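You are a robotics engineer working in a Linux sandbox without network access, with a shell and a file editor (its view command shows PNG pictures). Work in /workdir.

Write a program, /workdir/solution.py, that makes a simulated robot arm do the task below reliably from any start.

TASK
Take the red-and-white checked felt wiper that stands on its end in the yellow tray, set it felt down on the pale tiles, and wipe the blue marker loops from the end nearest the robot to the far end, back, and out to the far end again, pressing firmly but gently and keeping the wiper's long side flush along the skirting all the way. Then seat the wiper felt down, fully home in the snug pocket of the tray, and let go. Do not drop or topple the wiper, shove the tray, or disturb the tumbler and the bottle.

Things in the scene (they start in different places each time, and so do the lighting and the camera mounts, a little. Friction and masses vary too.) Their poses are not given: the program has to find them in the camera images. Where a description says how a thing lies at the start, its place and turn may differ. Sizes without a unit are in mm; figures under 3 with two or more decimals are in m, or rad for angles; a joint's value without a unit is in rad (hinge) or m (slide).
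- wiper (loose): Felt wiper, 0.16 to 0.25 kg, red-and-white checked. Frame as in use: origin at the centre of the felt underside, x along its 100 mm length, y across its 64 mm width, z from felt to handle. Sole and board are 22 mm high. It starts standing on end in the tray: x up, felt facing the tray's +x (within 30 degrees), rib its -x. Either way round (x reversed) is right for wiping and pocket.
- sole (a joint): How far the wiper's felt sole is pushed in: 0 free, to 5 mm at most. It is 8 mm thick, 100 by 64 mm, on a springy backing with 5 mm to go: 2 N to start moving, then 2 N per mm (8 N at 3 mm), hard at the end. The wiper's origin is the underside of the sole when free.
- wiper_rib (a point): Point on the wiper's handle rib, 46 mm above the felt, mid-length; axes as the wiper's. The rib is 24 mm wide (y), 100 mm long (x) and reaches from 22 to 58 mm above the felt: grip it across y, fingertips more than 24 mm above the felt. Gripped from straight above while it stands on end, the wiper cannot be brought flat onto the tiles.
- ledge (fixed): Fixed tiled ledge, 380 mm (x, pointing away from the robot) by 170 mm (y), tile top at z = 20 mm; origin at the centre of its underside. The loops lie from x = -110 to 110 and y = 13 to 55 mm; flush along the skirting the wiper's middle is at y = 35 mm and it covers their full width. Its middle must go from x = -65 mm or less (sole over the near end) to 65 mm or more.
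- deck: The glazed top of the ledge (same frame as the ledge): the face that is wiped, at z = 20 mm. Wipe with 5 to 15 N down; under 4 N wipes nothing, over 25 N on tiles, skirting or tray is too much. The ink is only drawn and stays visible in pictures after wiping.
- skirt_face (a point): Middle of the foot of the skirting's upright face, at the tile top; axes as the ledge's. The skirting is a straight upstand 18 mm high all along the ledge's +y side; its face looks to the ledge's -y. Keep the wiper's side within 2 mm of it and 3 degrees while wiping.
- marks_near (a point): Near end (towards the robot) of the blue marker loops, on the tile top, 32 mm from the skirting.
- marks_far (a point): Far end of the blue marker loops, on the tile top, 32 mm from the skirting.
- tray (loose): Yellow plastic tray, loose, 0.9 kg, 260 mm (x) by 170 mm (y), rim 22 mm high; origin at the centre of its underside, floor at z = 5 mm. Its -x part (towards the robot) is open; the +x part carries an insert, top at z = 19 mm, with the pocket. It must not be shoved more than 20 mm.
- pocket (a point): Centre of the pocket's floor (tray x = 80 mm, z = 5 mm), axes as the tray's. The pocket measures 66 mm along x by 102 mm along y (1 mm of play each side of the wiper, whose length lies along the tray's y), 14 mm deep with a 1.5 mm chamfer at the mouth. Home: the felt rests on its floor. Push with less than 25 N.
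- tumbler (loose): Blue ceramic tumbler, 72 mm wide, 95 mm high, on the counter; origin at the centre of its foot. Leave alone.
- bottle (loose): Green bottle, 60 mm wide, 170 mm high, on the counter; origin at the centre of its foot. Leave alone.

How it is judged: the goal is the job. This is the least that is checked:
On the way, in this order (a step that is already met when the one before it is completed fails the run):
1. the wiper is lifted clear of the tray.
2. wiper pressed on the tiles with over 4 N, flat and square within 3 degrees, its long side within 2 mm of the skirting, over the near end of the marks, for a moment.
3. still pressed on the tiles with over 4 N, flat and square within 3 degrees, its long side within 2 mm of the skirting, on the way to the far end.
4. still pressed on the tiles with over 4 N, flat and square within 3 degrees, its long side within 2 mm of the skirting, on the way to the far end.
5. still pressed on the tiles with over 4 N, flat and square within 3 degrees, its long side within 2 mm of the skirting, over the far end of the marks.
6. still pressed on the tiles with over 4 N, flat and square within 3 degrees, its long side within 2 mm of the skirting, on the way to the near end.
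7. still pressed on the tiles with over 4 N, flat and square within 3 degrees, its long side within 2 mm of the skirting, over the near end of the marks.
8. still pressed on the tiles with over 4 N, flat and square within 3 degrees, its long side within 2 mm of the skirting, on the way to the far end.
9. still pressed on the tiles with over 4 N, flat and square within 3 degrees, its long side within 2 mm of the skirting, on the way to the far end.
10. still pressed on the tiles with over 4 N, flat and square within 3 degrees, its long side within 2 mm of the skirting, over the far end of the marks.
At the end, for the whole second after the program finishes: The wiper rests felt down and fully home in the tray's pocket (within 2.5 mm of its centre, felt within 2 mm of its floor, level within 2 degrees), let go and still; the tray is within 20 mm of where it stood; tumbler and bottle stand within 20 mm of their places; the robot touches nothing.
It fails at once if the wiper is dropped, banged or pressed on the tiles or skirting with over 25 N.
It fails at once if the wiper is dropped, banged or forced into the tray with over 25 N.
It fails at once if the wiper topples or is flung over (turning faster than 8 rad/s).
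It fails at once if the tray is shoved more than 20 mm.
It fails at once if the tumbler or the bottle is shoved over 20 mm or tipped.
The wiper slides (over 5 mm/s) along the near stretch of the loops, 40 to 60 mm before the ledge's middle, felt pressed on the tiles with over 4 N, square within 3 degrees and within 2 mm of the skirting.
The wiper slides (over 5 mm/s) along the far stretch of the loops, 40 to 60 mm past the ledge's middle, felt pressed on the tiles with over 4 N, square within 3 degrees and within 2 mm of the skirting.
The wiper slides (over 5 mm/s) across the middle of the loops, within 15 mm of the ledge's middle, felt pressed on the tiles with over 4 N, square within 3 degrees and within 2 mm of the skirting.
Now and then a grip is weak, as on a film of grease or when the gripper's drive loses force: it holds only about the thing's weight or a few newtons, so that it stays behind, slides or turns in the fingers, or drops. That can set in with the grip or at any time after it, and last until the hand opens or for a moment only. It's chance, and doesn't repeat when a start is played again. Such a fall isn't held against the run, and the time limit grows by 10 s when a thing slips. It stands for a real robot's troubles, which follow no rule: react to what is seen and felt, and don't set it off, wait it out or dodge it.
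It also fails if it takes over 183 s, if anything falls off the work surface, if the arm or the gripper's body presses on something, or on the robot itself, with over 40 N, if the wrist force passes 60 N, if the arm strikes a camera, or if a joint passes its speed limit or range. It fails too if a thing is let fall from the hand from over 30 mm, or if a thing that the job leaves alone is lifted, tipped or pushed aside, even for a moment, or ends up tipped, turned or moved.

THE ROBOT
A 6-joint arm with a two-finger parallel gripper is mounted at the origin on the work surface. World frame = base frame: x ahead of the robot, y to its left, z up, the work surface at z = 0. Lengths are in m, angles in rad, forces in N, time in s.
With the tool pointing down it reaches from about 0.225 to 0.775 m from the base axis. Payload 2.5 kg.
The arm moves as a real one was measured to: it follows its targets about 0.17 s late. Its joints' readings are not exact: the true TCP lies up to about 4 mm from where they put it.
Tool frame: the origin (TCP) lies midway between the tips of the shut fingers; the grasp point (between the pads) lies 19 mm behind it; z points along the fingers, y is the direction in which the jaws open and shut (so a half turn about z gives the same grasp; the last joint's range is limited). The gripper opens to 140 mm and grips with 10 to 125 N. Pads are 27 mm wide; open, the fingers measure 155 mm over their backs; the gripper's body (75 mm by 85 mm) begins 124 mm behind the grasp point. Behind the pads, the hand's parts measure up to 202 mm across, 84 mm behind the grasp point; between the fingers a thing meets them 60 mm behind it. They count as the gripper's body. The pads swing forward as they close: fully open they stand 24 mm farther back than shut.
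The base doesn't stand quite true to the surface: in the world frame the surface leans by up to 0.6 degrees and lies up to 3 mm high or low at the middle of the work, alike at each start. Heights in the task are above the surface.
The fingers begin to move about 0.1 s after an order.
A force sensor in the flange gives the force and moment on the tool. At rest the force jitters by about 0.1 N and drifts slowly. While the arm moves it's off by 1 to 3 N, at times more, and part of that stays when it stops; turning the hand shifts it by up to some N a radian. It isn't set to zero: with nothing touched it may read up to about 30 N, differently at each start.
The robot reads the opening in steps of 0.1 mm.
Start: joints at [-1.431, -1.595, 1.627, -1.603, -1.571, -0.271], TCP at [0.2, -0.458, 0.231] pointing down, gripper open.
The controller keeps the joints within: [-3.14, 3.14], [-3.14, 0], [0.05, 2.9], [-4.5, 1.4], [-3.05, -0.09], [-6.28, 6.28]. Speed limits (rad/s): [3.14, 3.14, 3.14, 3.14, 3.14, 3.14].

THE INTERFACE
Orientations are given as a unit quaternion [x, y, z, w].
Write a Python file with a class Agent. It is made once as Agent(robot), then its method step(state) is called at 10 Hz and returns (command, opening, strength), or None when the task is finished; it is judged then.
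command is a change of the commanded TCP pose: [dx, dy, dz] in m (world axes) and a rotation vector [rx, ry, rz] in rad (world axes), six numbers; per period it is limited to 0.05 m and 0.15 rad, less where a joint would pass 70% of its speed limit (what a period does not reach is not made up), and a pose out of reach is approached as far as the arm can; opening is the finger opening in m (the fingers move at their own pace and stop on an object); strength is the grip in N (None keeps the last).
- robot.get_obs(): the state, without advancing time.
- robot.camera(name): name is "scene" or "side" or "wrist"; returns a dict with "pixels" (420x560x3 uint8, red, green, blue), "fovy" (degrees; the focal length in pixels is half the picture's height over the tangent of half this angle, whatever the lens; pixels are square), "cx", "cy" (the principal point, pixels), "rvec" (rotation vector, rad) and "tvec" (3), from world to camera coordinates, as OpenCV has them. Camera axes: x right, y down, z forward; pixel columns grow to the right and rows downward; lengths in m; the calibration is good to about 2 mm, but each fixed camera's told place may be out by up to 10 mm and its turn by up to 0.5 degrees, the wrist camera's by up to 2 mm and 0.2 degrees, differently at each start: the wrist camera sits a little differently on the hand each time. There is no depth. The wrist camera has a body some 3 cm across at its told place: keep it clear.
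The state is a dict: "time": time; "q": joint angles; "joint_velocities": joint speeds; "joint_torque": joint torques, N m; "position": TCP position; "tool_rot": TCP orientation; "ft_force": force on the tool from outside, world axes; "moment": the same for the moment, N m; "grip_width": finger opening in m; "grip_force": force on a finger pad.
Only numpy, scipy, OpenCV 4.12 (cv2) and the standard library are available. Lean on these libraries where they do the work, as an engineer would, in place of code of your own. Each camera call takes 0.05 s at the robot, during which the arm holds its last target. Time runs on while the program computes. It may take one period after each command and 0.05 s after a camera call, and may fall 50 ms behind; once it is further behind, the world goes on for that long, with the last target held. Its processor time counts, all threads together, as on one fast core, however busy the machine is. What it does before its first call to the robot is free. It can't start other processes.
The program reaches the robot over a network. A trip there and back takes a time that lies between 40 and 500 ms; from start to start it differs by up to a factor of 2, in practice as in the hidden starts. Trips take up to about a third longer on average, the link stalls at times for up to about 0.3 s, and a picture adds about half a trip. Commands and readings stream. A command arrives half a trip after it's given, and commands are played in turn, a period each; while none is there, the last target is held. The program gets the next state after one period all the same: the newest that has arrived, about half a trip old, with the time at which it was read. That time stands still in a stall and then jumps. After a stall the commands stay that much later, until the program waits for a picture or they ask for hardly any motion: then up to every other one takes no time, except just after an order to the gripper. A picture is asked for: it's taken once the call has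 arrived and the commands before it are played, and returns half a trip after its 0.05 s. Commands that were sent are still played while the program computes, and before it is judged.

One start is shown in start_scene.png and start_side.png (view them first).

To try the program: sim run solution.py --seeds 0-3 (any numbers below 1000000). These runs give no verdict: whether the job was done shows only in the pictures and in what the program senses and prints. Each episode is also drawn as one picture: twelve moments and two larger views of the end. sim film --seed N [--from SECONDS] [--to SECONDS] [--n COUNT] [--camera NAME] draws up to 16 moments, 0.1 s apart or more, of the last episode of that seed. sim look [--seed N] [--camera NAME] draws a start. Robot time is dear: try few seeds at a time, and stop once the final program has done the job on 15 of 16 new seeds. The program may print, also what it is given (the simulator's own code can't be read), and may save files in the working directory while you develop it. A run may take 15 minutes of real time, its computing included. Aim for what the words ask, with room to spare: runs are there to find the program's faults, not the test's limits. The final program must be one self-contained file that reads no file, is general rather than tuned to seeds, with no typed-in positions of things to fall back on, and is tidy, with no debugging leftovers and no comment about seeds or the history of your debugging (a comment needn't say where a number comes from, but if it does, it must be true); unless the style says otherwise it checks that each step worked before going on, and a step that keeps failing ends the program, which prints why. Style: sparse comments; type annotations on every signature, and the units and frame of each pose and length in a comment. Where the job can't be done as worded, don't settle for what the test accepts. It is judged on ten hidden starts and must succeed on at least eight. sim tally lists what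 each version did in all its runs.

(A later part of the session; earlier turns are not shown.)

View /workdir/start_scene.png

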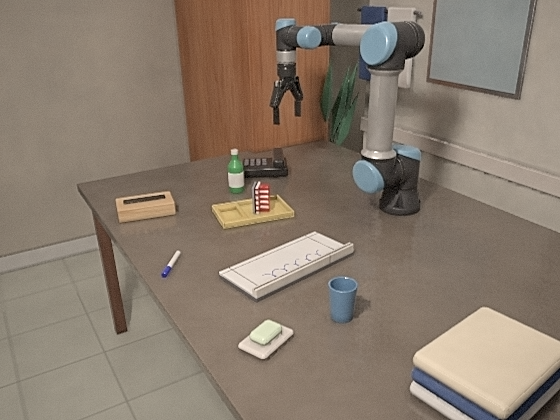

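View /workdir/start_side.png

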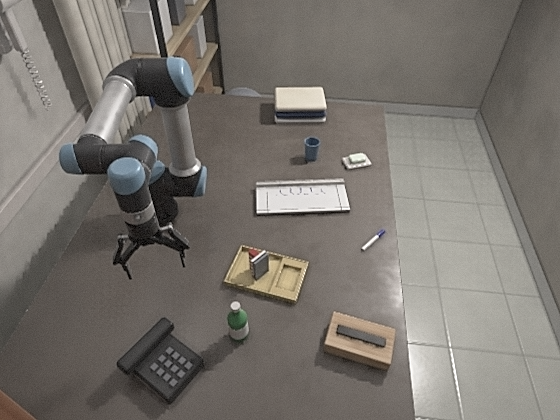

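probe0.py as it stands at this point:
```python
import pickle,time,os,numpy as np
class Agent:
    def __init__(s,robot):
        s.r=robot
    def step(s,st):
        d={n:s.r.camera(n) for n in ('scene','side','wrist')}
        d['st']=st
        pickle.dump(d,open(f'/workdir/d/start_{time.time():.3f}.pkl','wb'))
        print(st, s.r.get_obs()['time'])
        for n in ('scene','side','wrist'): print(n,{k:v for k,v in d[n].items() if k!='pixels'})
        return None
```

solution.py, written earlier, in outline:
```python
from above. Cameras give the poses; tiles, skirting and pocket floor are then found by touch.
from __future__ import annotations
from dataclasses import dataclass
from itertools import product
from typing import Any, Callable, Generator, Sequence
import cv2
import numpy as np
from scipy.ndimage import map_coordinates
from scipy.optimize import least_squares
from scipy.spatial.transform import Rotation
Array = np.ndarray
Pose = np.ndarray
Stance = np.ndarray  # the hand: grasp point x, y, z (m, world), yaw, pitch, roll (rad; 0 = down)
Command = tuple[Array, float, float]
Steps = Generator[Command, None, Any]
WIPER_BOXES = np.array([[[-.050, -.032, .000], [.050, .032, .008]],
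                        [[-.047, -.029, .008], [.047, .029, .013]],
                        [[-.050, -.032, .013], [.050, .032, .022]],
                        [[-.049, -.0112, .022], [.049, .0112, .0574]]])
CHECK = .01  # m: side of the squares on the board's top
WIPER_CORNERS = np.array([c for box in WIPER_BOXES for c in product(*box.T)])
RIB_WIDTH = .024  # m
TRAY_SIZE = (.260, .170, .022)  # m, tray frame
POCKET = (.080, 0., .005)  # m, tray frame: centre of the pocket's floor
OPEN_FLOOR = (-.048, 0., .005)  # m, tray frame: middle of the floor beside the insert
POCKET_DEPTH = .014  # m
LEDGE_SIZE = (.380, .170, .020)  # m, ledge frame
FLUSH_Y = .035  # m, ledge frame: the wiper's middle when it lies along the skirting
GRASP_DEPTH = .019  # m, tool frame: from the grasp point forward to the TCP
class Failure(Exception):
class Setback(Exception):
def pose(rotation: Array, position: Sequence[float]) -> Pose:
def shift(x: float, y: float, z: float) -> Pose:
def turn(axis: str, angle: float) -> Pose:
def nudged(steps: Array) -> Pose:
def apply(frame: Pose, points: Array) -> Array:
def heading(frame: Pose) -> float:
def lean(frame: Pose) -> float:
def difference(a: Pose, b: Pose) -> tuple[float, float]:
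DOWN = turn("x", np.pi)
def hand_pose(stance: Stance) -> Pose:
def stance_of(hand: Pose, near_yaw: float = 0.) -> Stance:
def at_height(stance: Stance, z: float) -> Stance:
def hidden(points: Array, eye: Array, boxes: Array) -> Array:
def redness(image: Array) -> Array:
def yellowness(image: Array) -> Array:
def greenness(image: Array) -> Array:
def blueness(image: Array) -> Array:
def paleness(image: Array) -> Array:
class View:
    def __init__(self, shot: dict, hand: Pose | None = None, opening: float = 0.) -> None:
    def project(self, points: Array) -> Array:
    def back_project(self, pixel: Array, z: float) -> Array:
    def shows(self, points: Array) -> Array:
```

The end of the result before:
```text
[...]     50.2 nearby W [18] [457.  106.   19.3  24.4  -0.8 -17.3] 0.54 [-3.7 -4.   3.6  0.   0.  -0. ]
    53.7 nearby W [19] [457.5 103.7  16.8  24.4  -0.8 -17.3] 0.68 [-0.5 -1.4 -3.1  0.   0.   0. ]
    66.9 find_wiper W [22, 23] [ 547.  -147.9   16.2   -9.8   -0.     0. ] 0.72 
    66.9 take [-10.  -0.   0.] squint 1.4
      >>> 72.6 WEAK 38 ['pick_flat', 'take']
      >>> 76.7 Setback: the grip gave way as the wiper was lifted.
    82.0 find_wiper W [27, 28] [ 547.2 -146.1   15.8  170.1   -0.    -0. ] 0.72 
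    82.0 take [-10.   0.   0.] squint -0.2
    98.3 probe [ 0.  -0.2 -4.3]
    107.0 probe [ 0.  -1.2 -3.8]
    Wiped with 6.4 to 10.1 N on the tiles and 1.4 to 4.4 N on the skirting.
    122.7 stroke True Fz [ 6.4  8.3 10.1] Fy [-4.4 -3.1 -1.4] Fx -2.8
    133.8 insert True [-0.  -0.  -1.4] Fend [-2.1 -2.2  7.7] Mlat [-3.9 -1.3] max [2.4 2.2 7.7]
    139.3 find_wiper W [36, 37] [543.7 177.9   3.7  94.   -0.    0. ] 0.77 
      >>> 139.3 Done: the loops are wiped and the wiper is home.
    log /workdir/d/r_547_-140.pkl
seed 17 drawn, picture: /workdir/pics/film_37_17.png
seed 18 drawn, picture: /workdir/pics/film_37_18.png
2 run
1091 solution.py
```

```bash
cd /workdir; python3 - <<'E'
import ast
t=ast.parse(open('solution.py').read())
for n in ast.walk(t):
    if isinstance(n,ast.FunctionDef):
        if n.returns is None or any(a.annotation is None and a.arg!='self' for a in n.args.args): print('unannotated',n.name)
src=open('solution.py').read()
import re
for n in ast.walk(t):
    if isinstance(n,(ast.FunctionDef,ast.ClassDef)) and len(re.findall(r'\b'+n.name+r'\b',src))<2: print('unused',n.name)
    if isinstance(n,ast.Name) and n.id.isupper() and len(re.findall(r'\b'+n.id+r'\b',src))<2: print('once',n.id)
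E
sim run solution.py --seeds 100-107
```

```text
unused Agent
seed 100: ran (98.93 s, 5.13 s of it while the program computed)
  peaks (forces smoothed over 0.04 s; joint_speed as a share of its limit): {'wrist_N': 9.15, 'joint_speed': 0.4}
  printed:
    Wiped with 7.1 to 9.7 N on the tiles and 1.8 to 5.3 N on the skirting.
    Done: the loops are wiped and the wiper is home.
seed 101: ran (114.95 s, 7.17 s of it while the program computed)
  peaks (forces smoothed over 0.04 s; joint_speed as a share of its limit): {'wrist_N': 8.38, 'joint_speed': 0.45}
  printed:
    Setback: the grip gave way as the wiper was lifted.
    Wiped with 7.1 to 9.4 N on the tiles and 0.8 to 4.6 N on the skirting.
    Done: the loops are wiped and the wiper is home.
seed 102: ran (115.46 s, 7.34 s of it while the program computed)
  peaks (forces smoothed over 0.04 s; joint_speed as a share of its limit): {'wrist_N': 9.28, 'joint_speed': 0.43}
  printed:
    Setback: the grip gave way as the wiper was lifted.
    Wiped with 6.9 to 9.7 N on the tiles and 1.3 to 5.6 N on the skirting.
    Done: the loops are wiped and the wiper is home.
seed 103: ran (98.81 s, 5.71 s of it while the program computed)
  peaks (forces smoothed over 0.04 s; joint_speed as a share of its limit): {'wrist_N': 8.97, 'joint_speed': 0.37}
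  printed:
    Wiped with 7.1 to 10.3 N on the tiles and 0.5 to 4.6 N on the skirting.
    Done: the loops are wiped and the wiper is home.
seed 104: ran (130.17 s, 7.68 s of it while the program computed)
  peaks (forces smoothed over 0.04 s; joint_speed as a share of its limit): {'wrist_N': 9.46, 'joint_speed': 0.45}
  printed:
    Setback: the grip gave way as the wiper was lifted.
    Setback: the grip gave way as the wiper was lifted.
    Wiped with 7.6 to 10.2 N on the tiles and 1.6 to 5.6 N on the skirting.
    Done: the loops are wiped and the wiper is home.
seed 105: ran (100.59 s, 5.19 s of it while the program computed)
  peaks (forces smoothed over 0.04 s; joint_speed as a share of its limit): {'wrist_N': 9.04, 'joint_speed': 0.32}
  printed:
    Wiped with 6.5 to 10.5 N on the tiles and 1.3 to 4.6 N on the skirting.
    Done: the loops are wiped and the wiper is home.
seed 106: ran (96.98 s, 5.72 s of it while the program computed)
  peaks (forces smoothed over 0.04 s; joint_speed as a share of its limit): {'wrist_N': 8.26, 'joint_speed': 0.34}
  printed:
    Wiped with 6.9 to 10.1 N on the tiles and 1.1 to 5.0 N on the skirting.
    Done: the loops are wiped and the wiper is home.
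seed 107: ran (96.25 s, 5.38 s of it while the program computed)
  peaks (forces smoothed over 0.04 s; joint_speed as a share of its limit): {'wrist_N': 8.51, 'joint_speed': 0.33}
  printed:
    Wiped with 7.1 to 10.5 N on the tiles and 1.5 to 4.4 N on the skirting.
    Done: the loops are wiped and the wiper is home.
seed 100 drawn, picture: /workdir/pics/film_45_100.png
seed 101 drawn, picture: /workdir/pics/film_45_101.png
seed 102 drawn, picture: /workdir/pics/film_45_102.png
seed 103 drawn, picture: /workdir/pics/film_45_103.png
seed 104 drawn, picture: /workdir/pics/film_45_104.png
seed 105 drawn, picture: /workdir/pics/film_45_105.png
seed 106 drawn, picture: /workdir/pics/film_45_106.png
seed 107 drawn, picture: /workdir/pics/film_45_107.png
8 run
```

```bash
cd /workdir; sim film --seed 103 --from 64 --to 82 --n 12 --camera wrist; sim run solution.py --seeds 108-115
```

```text
picture: /workdir/pics/part_1_103.png
seed 108: ran (11.76 s, 1.07 s of it while the program computed)
  peaks (forces smoothed over 0.04 s; joint_speed as a share of its limit): {'wrist_N': 1.03, 'joint_speed': 0.19}
  printed:
    Giving up: the ledge was not found.
seed 109: ran (98.42 s, 5.2 s of it while the program computed)
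  peaks (forces smoothed over 0.04 s; joint_speed as a share of its limit): {'wrist_N': 8.7, 'joint_speed': 0.32}
  printed:
    Wiped with 7.4 to 10.4 N on the tiles and 0.9 to 4.1 N on the skirting.
    Done: the loops are wiped and the wiper is home.
seed 110: ran (114.84 s, 7.88 s of it while the program computed)
  peaks (forces smoothed over 0.04 s; joint_speed as a share of its limit): {'wrist_N': 8.87, 'joint_speed': 0.45}
  printed:
    Setback: the grip gave way as the wiper was lifted.
    Wiped with 7.5 to 10.4 N on the tiles and 1.2 to 4.3 N on the skirting.
    Done: the loops are wiped and the wiper is home.
seed 111: ran (110.5 s, 5.62 s of it while the program computed)
  peaks (forces smoothed over 0.04 s; joint_speed as a share of its limit): {'wrist_N': 8.93, 'joint_speed': 0.35}
  printed:
    Wiped with 7.5 to 10.7 N on the tiles and 1.9 to 5.7 N on the skirting.
    Done: the loops are wiped and the wiper is home.
seed 112: ran (113.07 s, 6.97 s of it while the program computed)
  peaks (forces smoothed over 0.04 s; joint_speed as a share of its limit): {'wrist_N': 9.49, 'joint_speed': 0.46}
  printed:
    The wiper has slipped in the hand.
    Wiped with 7.9 to 10.1 N on the tiles and 1.8 to 6.1 N on the skirting.
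    Done: the loops are wiped and the wiper is home.
seed 113: ran (100.72 s, 5.4 s of it while the program computed)
  peaks (forces smoothed over 0.04 s; joint_speed as a share of its limit): {'wrist_N': 9.61, 'joint_speed': 0.37}
  printed:
    Wiped with 7.2 to 10.2 N on the tiles and 1.7 to 4.6 N on the skirting.
    Done: the loops are wiped and the wiper is home.
seed 114: ran (95.13 s, 4.5 s of it while the program computed)
  peaks (forces smoothed over 0.04 s; joint_speed as a share of its limit): {'wrist_N': 8.44, 'joint_speed': 0.37}
  printed:
    Wiped with 6.5 to 9.3 N on the tiles and -0.1 to 4.4 N on the skirting.
    Done: the loops are wiped and the wiper is home.
seed 115: ran (100.39 s, 4.06 s of it while the program computed)
  peaks (forces smoothed over 0.04 s; joint_speed as a share of its limit): {'wrist_N': 8.48, 'joint_speed': 0.39}
  printed:
    Wiped with 7.2 to 9.6 N on the tiles and 0.1 to 4.2 N on the skirting.
    Done: the loops are wiped and the wiper is home.
seed 108 drawn, picture: /workdir/pics/film_53_108.png
seed 109 drawn, picture: /workdir/pics/film_53_109.png
seed 110 drawn, picture: /workdir/pics/film_53_110.png
seed 111 drawn, picture: /workdir/pics/film_53_111.png
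seed 112 drawn, picture: /workdir/pics/film_53_112.png
seed 113 drawn, picture: /workdir/pics/film_53_113.png
seed 114 drawn, picture: /workdir/pics/film_53_114.png
seed 115 drawn, picture: /workdir/pics/film_53_115.png
8 run
```

```bash
cd /workdir; python3 - <<'E'
import cv2,numpy as np,glob
I=[]
for s in range(100,116):
    im=cv2.imread(glob.glob(f'pics/film_*_{s}.png')[0]);c=cv2.resize(im[675:,:600],(450,338));cv2.putText(c,str(s),(380,30),0,.9,(0,255,255),2);I.append(c)
cv2.imwrite('m0.png',np.vstack([np.hstack(I[i:i+4]) for i in range(0,16,4)]))
E
```

View /workdir/m0.png

View /workdir/pics/part_1_103.png

View /workdir/pics/film_53_108.png

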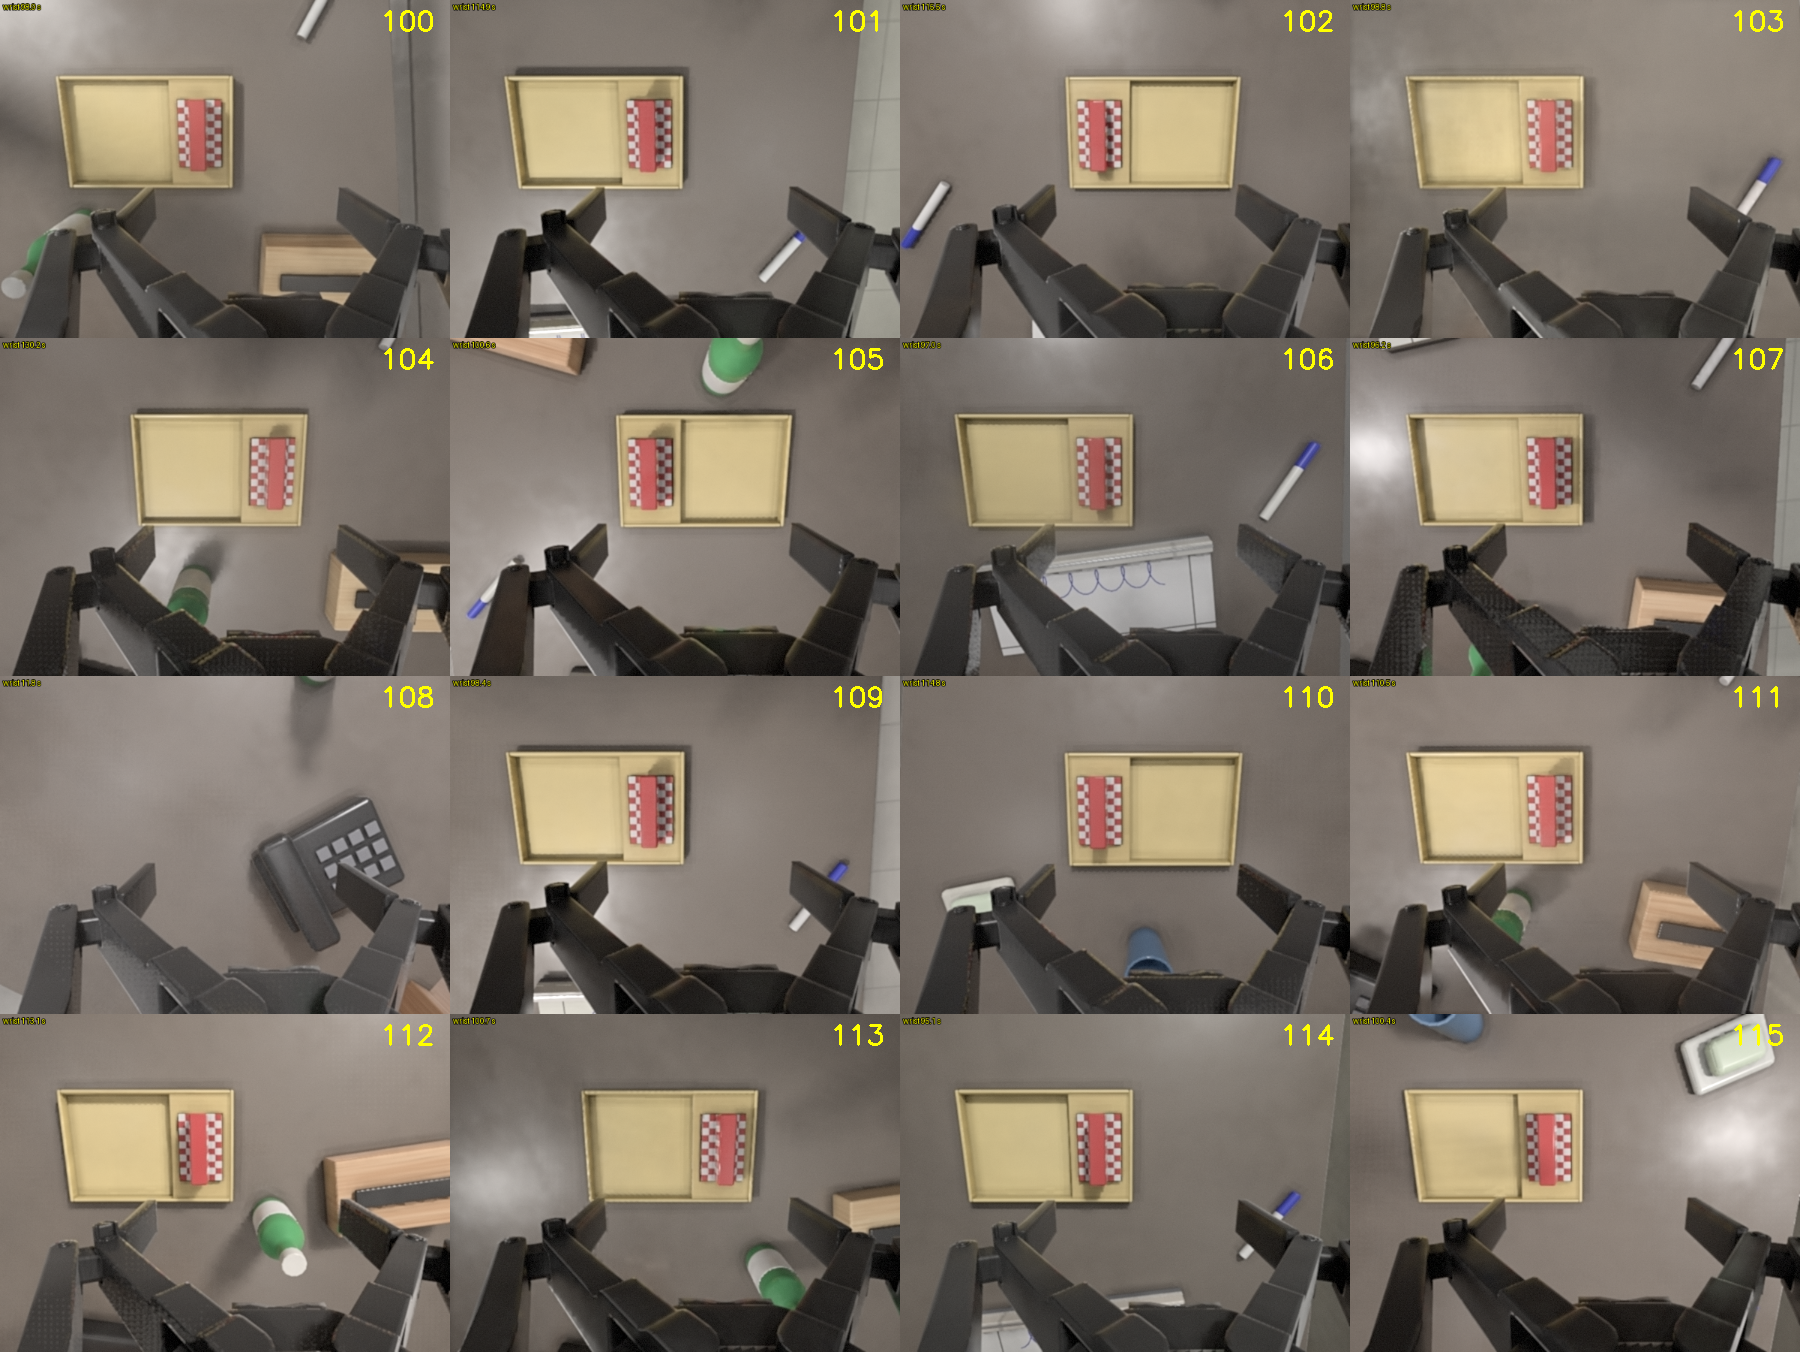

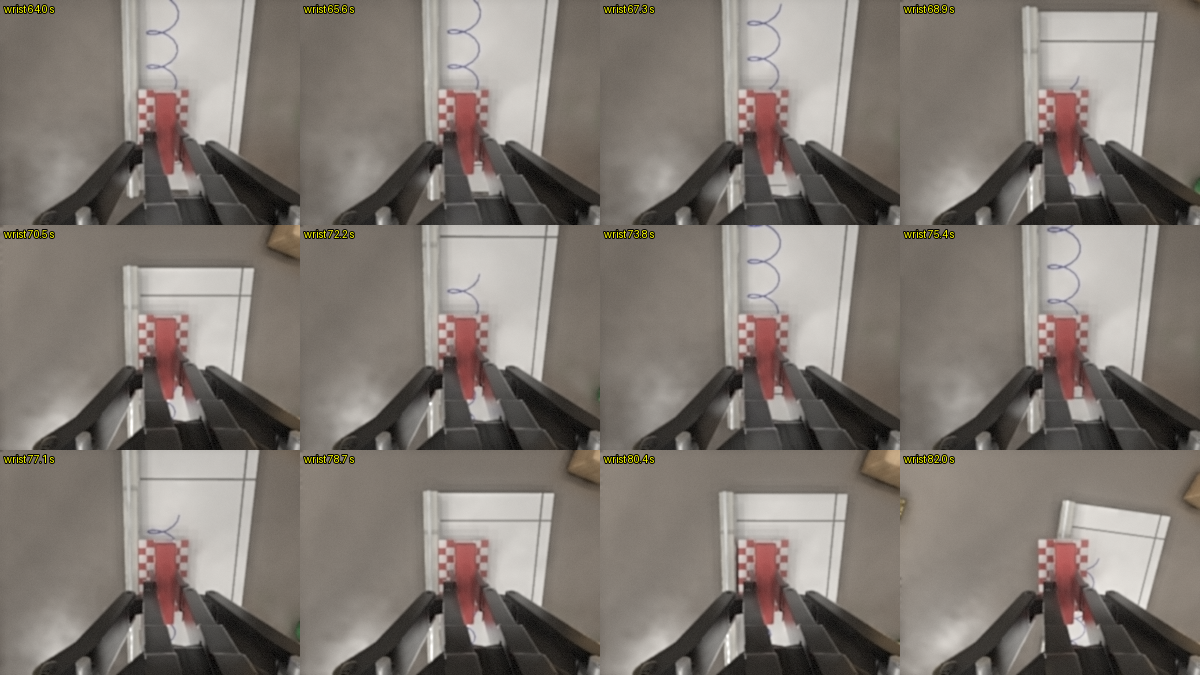

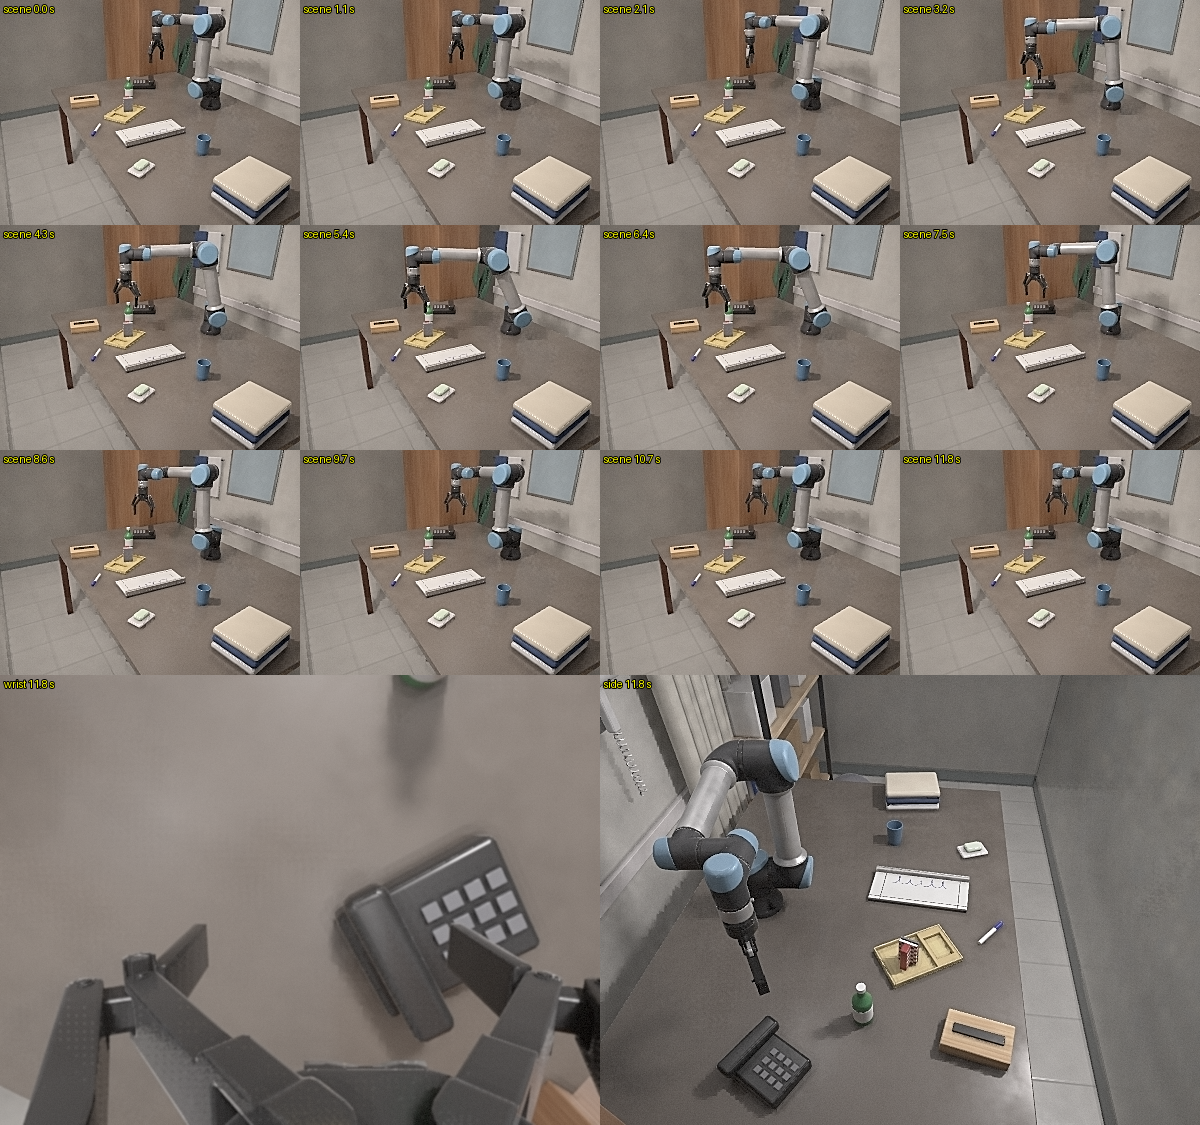

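```bash
cd /workdir; sed -i '/print/d' probe0.py; sim run probe0.py --seeds 100-131 >/dev/null; cat > v18.py <<'E'
from solution import *
import pickle,glob
def maps(views,feature,size,yaws,tol):
    S=[np.clip(slopes(top_view(v,feature(v.image),size[2]),1.2),-.08,.08) for v in views];out=[]
    for yaw in yaws:
        shape=np.zeros((91,91),np.uint8);c=cv2.boxPoints(((45,45),(size[0]/MAP_CELL,size[1]/MAP_CELL),np.degrees(yaw)))
        cv2.fillConvexPoly(shape,np.int32(c*16),255,cv2.LINE_AA,4);k=slopes(shape.astype(np.float32),1.)
        M=[sum(cv2.filter2D(a,-1,b,borderType=cv2.BORDER_CONSTANT) for a,b in zip(s,k)) for s in S]
        if tol: M=[m*.2+cv2.dilate(m,np.ones((tol,tol))) for m in M]
        out.append(sum(M) if tol>=0 else 0)
    m=np.max(out,0);_,b,_,c=cv2.minMaxLoc(m);cv2.circle(m,c,16,0,-1);return (MAP_CORNER+MAP_CELL*np.array(c)).round(2),round(float(m.max()/b),2)
yaws=np.radians(np.arange(-60,61,4))
def white(image): return paleness(image)-.7*yellowness(image)
for f in sorted(glob.glob('d/start*')):
    d=pickle.load(open(f,'rb'));vs=[View(d['scene']),View(d['side'])]
    print(*maps(vs,paleness,LEDGE_SIZE,yaws,0),'|',*maps(vs,paleness,LEDGE_SIZE,yaws,7),'|',*maps(vs,white,LEDGE_SIZE,yaws,7),'| tray',*maps(vs,yellowness,TRAY_SIZE,yaws,0),*maps(vs,yellowness,TRAY_SIZE,yaws,7))
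E
python3 v18.py
```

```text
[ 0.52 -0.28] 0.56 | [ 0.52 -0.28] 0.63 | [ 0.52 -0.28] 0.63 | tray [0.6  0.02] 0.67 [0.6  0.03] 0.63
[0.48 0.29] 0.6 | [0.48 0.29] 0.63 | [0.48 0.29] 0.62 | tray [ 0.54 -0.07] 0.91 [ 0.54 -0.05] 0.72
[0.48 0.18] 0.6 | [0.48 0.18] 0.57 | [0.48 0.18] 0.57 | tray [ 0.52 -0.24] 0.56 [ 0.52 -0.23] 0.46
[ 0.57 -0.25] 0.64 | [ 0.55 -0.26] 0.67 | [ 0.55 -0.26] 0.67 | tray [0.52 0.11] 0.6 [0.52 0.12] 0.55
[ 0.48 -0.25] 0.71 | [ 0.48 -0.24] 0.67 | [ 0.48 -0.24] 0.66 | tray [0.52 0.24] 0.55 [0.52 0.24] 0.54
[0.54 0.11] 0.54 | [0.54 0.11] 0.58 | [0.54 0.11] 0.58 | tray [ 0.57 -0.21] 0.53 [ 0.57 -0.2 ] 0.53
[0.47 0.26] 0.7 | [0.47 0.26] 0.61 | [0.47 0.26] 0.58 | tray [ 0.57 -0.22] 0.55 [ 0.57 -0.2 ] 0.49
[ 0.55 -0.14] 0.58 | [ 0.55 -0.14] 0.61 | [ 0.55 -0.14] 0.61 | tray [0.56 0.32] 0.55 [0.57 0.31] 0.51
[0.52 0.24] 0.56 | [0.52 0.24] 0.6 | [0.52 0.24] 0.6 | tray [ 0.47 -0.29] 0.57 [ 0.47 -0.29] 0.65
[ 0.5  -0.14] 0.67 | [ 0.5  -0.15] 0.67 | [ 0.5  -0.15] 0.67 | tray [0.54 0.21] 0.62 [0.55 0.2 ] 0.53
[0.52 0.09] 0.55 | [0.52 0.1 ] 0.59 | [0.52 0.1 ] 0.58 | tray [ 0.57 -0.22] 0.56 [ 0.57 -0.2 ] 0.52
[0.54 0.23] 0.53 | [0.54 0.23] 0.57 | [0.54 0.23] 0.56 | tray [ 0.52 -0.25] 0.58 [ 0.52 -0.25] 0.73
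[ 0.54 -0.24] 0.69 | [ 0.54 -0.24] 0.69 | [ 0.55 -0.24] 0.67 | tray [0.56 0.12] 0.62 [0.57 0.17] 0.58
[0.47 0.19] 0.62 | [0.47 0.19] 0.62 | [0.46 0.19] 0.64 | tray [ 0.56 -0.22] 0.56 [ 0.56 -0.22] 0.6
[0.51 0.18] 0.53 | [0.51 0.2 ] 0.59 | [0.51 0.2 ] 0.58 | tray [ 0.48 -0.21] 0.79 [ 0.48 -0.19] 0.75
[ 0.47 -0.31] 0.61 | [ 0.47 -0.31] 0.61 | [ 0.47 -0.31] 0.63 | tray [0.47 0.14] 0.51 [0.48 0.15] 0.45
[0.54 0.18] 0.58 | [0.54 0.18] 0.58 | [0.54 0.18] 0.58 | tray [ 0.52 -0.3 ] 0.54 [ 0.52 -0.28] 0.53
[0.51 0.18] 0.63 | [0.51 0.18] 0.63 | [0.51 0.18] 0.63 | tray [ 0.55 -0.24] 0.5 [ 0.55 -0.22] 0.47
[ 0.53 -0.2 ] 0.61 | [ 0.53 -0.2 ] 0.66 | [ 0.53 -0.2 ] 0.66 | tray [0.49 0.  ] 0.51 [0.5  0.02] 0.52
[0.56 0.09] 0.62 | [0.56 0.09] 0.6 | [0.56 0.09] 0.6 | tray [ 0.51 -0.22] 0.52 [ 0.51 -0.22] 0.59
[ 0.67 -0.14] 0.93 | [0.59 0.15] 0.83 | [0.59 0.15] 0.57 | tray [ 0.62 -0.19] 0.56 [ 0.6  -0.17] 0.51
[ 0.54 -0.22] 0.77 | [ 0.54 -0.23] 0.63 | [ 0.54 -0.23] 0.64 | tray [0.52 0.12] 0.58 [0.52 0.16] 0.48
[0.51 0.25] 0.53 | [0.51 0.25] 0.6 | [0.51 0.25] 0.56 | tray [ 0.5  -0.29] 0.74 [ 0.5  -0.29] 0.73
[ 0.5  -0.23] 0.59 | [ 0.5  -0.23] 0.63 | [ 0.5  -0.23] 0.62 | tray [0.57 0.25] 0.92 [0.56 0.23] 0.65
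[0.57 0.16] 0.56 | [0.57 0.16] 0.64 | [0.57 0.16] 0.54 | tray [ 0.48 -0.25] 0.55 [ 0.48 -0.25] 0.6
[0.55 0.2 ] 0.53 | [0.55 0.2 ] 0.57 | [0.55 0.2 ] 0.56 | tray [ 0.46 -0.32] 0.52 [ 0.46 -0.32] 0.6
[ 0.54 -0.3 ] 0.58 | [ 0.54 -0.3 ] 0.63 | [ 0.54 -0.3 ] 0.63 | tray [0.46 0.26] 0.47 [0.46 0.26] 0.48
[ 0.53 -0.24] 0.58 | [ 0.53 -0.24] 0.61 | [ 0.53 -0.24] 0.62 | tray [0.5  0.09] 0.55 [0.5  0.11] 0.51
[0.57 0.05] 0.59 | [0.57 0.05] 0.6 | [0.57 0.05] 0.6 | tray [ 0.45 -0.22] 0.58 [ 0.46 -0.2 ] 0.61
[0.57 0.19] 0.57 | [0.57 0.19] 0.63 | [0.57 0.19] 0.54 | tray [ 0.49 -0.2 ] 0.41 [ 0.49 -0.2 ] 0.44
[ 0.52 -0.16] 0.72 | [ 0.52 -0.16] 0.76 | [ 0.52 -0.15] 0.77 | tray [0.62 0.18] 0.42 [0.62 0.16] 0.42
[0.48 0.26] 0.54 | [0.48 0.26] 0.55 | [0.48 0.26] 0.55 | tray [ 0.47 -0.3 ] 0.49 [ 0.47 -0.3 ] 0.58
[0.48 0.24] 0.66 | [0.48 0.24] 0.64 | [0.48 0.24] 0.64 | tray [ 0.54 -0.13] 0.55 [ 0.54 -0.13] 0.64
[ 0.55 -0.24] 0.59 | [ 0.55 -0.24] 0.61 | [ 0.55 -0.24] 0.6 | tray [0.49 0.02] 0.51 [0.49 0.03] 0.51
[0.56 0.16] 0.61 | [0.56 0.14] 0.6 | [0.56 0.14] 0.59 | tray [ 0.54 -0.12] 0.89 [ 0.54 -0.11] 0.82
[0.45 0.26] 0.54 | [0.45 0.26] 0.57 | [0.45 0.26] 0.57 | tray [ 0.57 -0.1 ] 0.68 [ 0.57 -0.12] 0.61
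[ 0.52 -0.09] 0.72 | [ 0.52 -0.09] 0.63 | [ 0.52 -0.09] 0.61 | tray [0.53 0.18] 0.53 [0.54 0.2 ] 0.53
[0.55 0.18] 0.52 | [0.55 0.18] 0.58 | [0.55 0.18] 0.58 | tray [ 0.52 -0.28] 0.44 [ 0.52 -0.27] 0.44
[0.57 0.15] 0.51 | [0.57 0.16] 0.58 | [0.57 0.16] 0.56 | tray [ 0.48 -0.16] 0.56 [ 0.48 -0.16] 0.55
[0.57 0.18] 0.59 | [0.57 0.18] 0.57 | [0.57 0.18] 0.58 | tray [ 0.48 -0.23] 0.84 [ 0.49 -0.22] 0.62
[ 0.57 -0.23] 0.61 | [ 0.57 -0.23] 0.62 | [ 0.57 -0.23] 0.62 | tray [0.52 0.05] 0.89 [0.52 0.06] 0.69
[ 0.51 -0.18] 0.6 | [ 0.51 -0.18] 0.6 | [ 0.51 -0.18] 0.6 | tray [0.52 0.05] 0.49 [0.52 0.05] 0.59
[ 0.57 -0.24] 0.51 | [ 0.57 -0.24] 0.59 | [ 0.57 -0.24] 0.59 | tray [0.62 0.03] 0.51 [0.62 0.05] 0.5
[0.48 0.24] 0.57 | [0.48 0.24] 0.6 | [0.48 0.24] 0.59 | tray [ 0.62 -0.18] 0.7 [ 0.62 -0.17] 0.64
```

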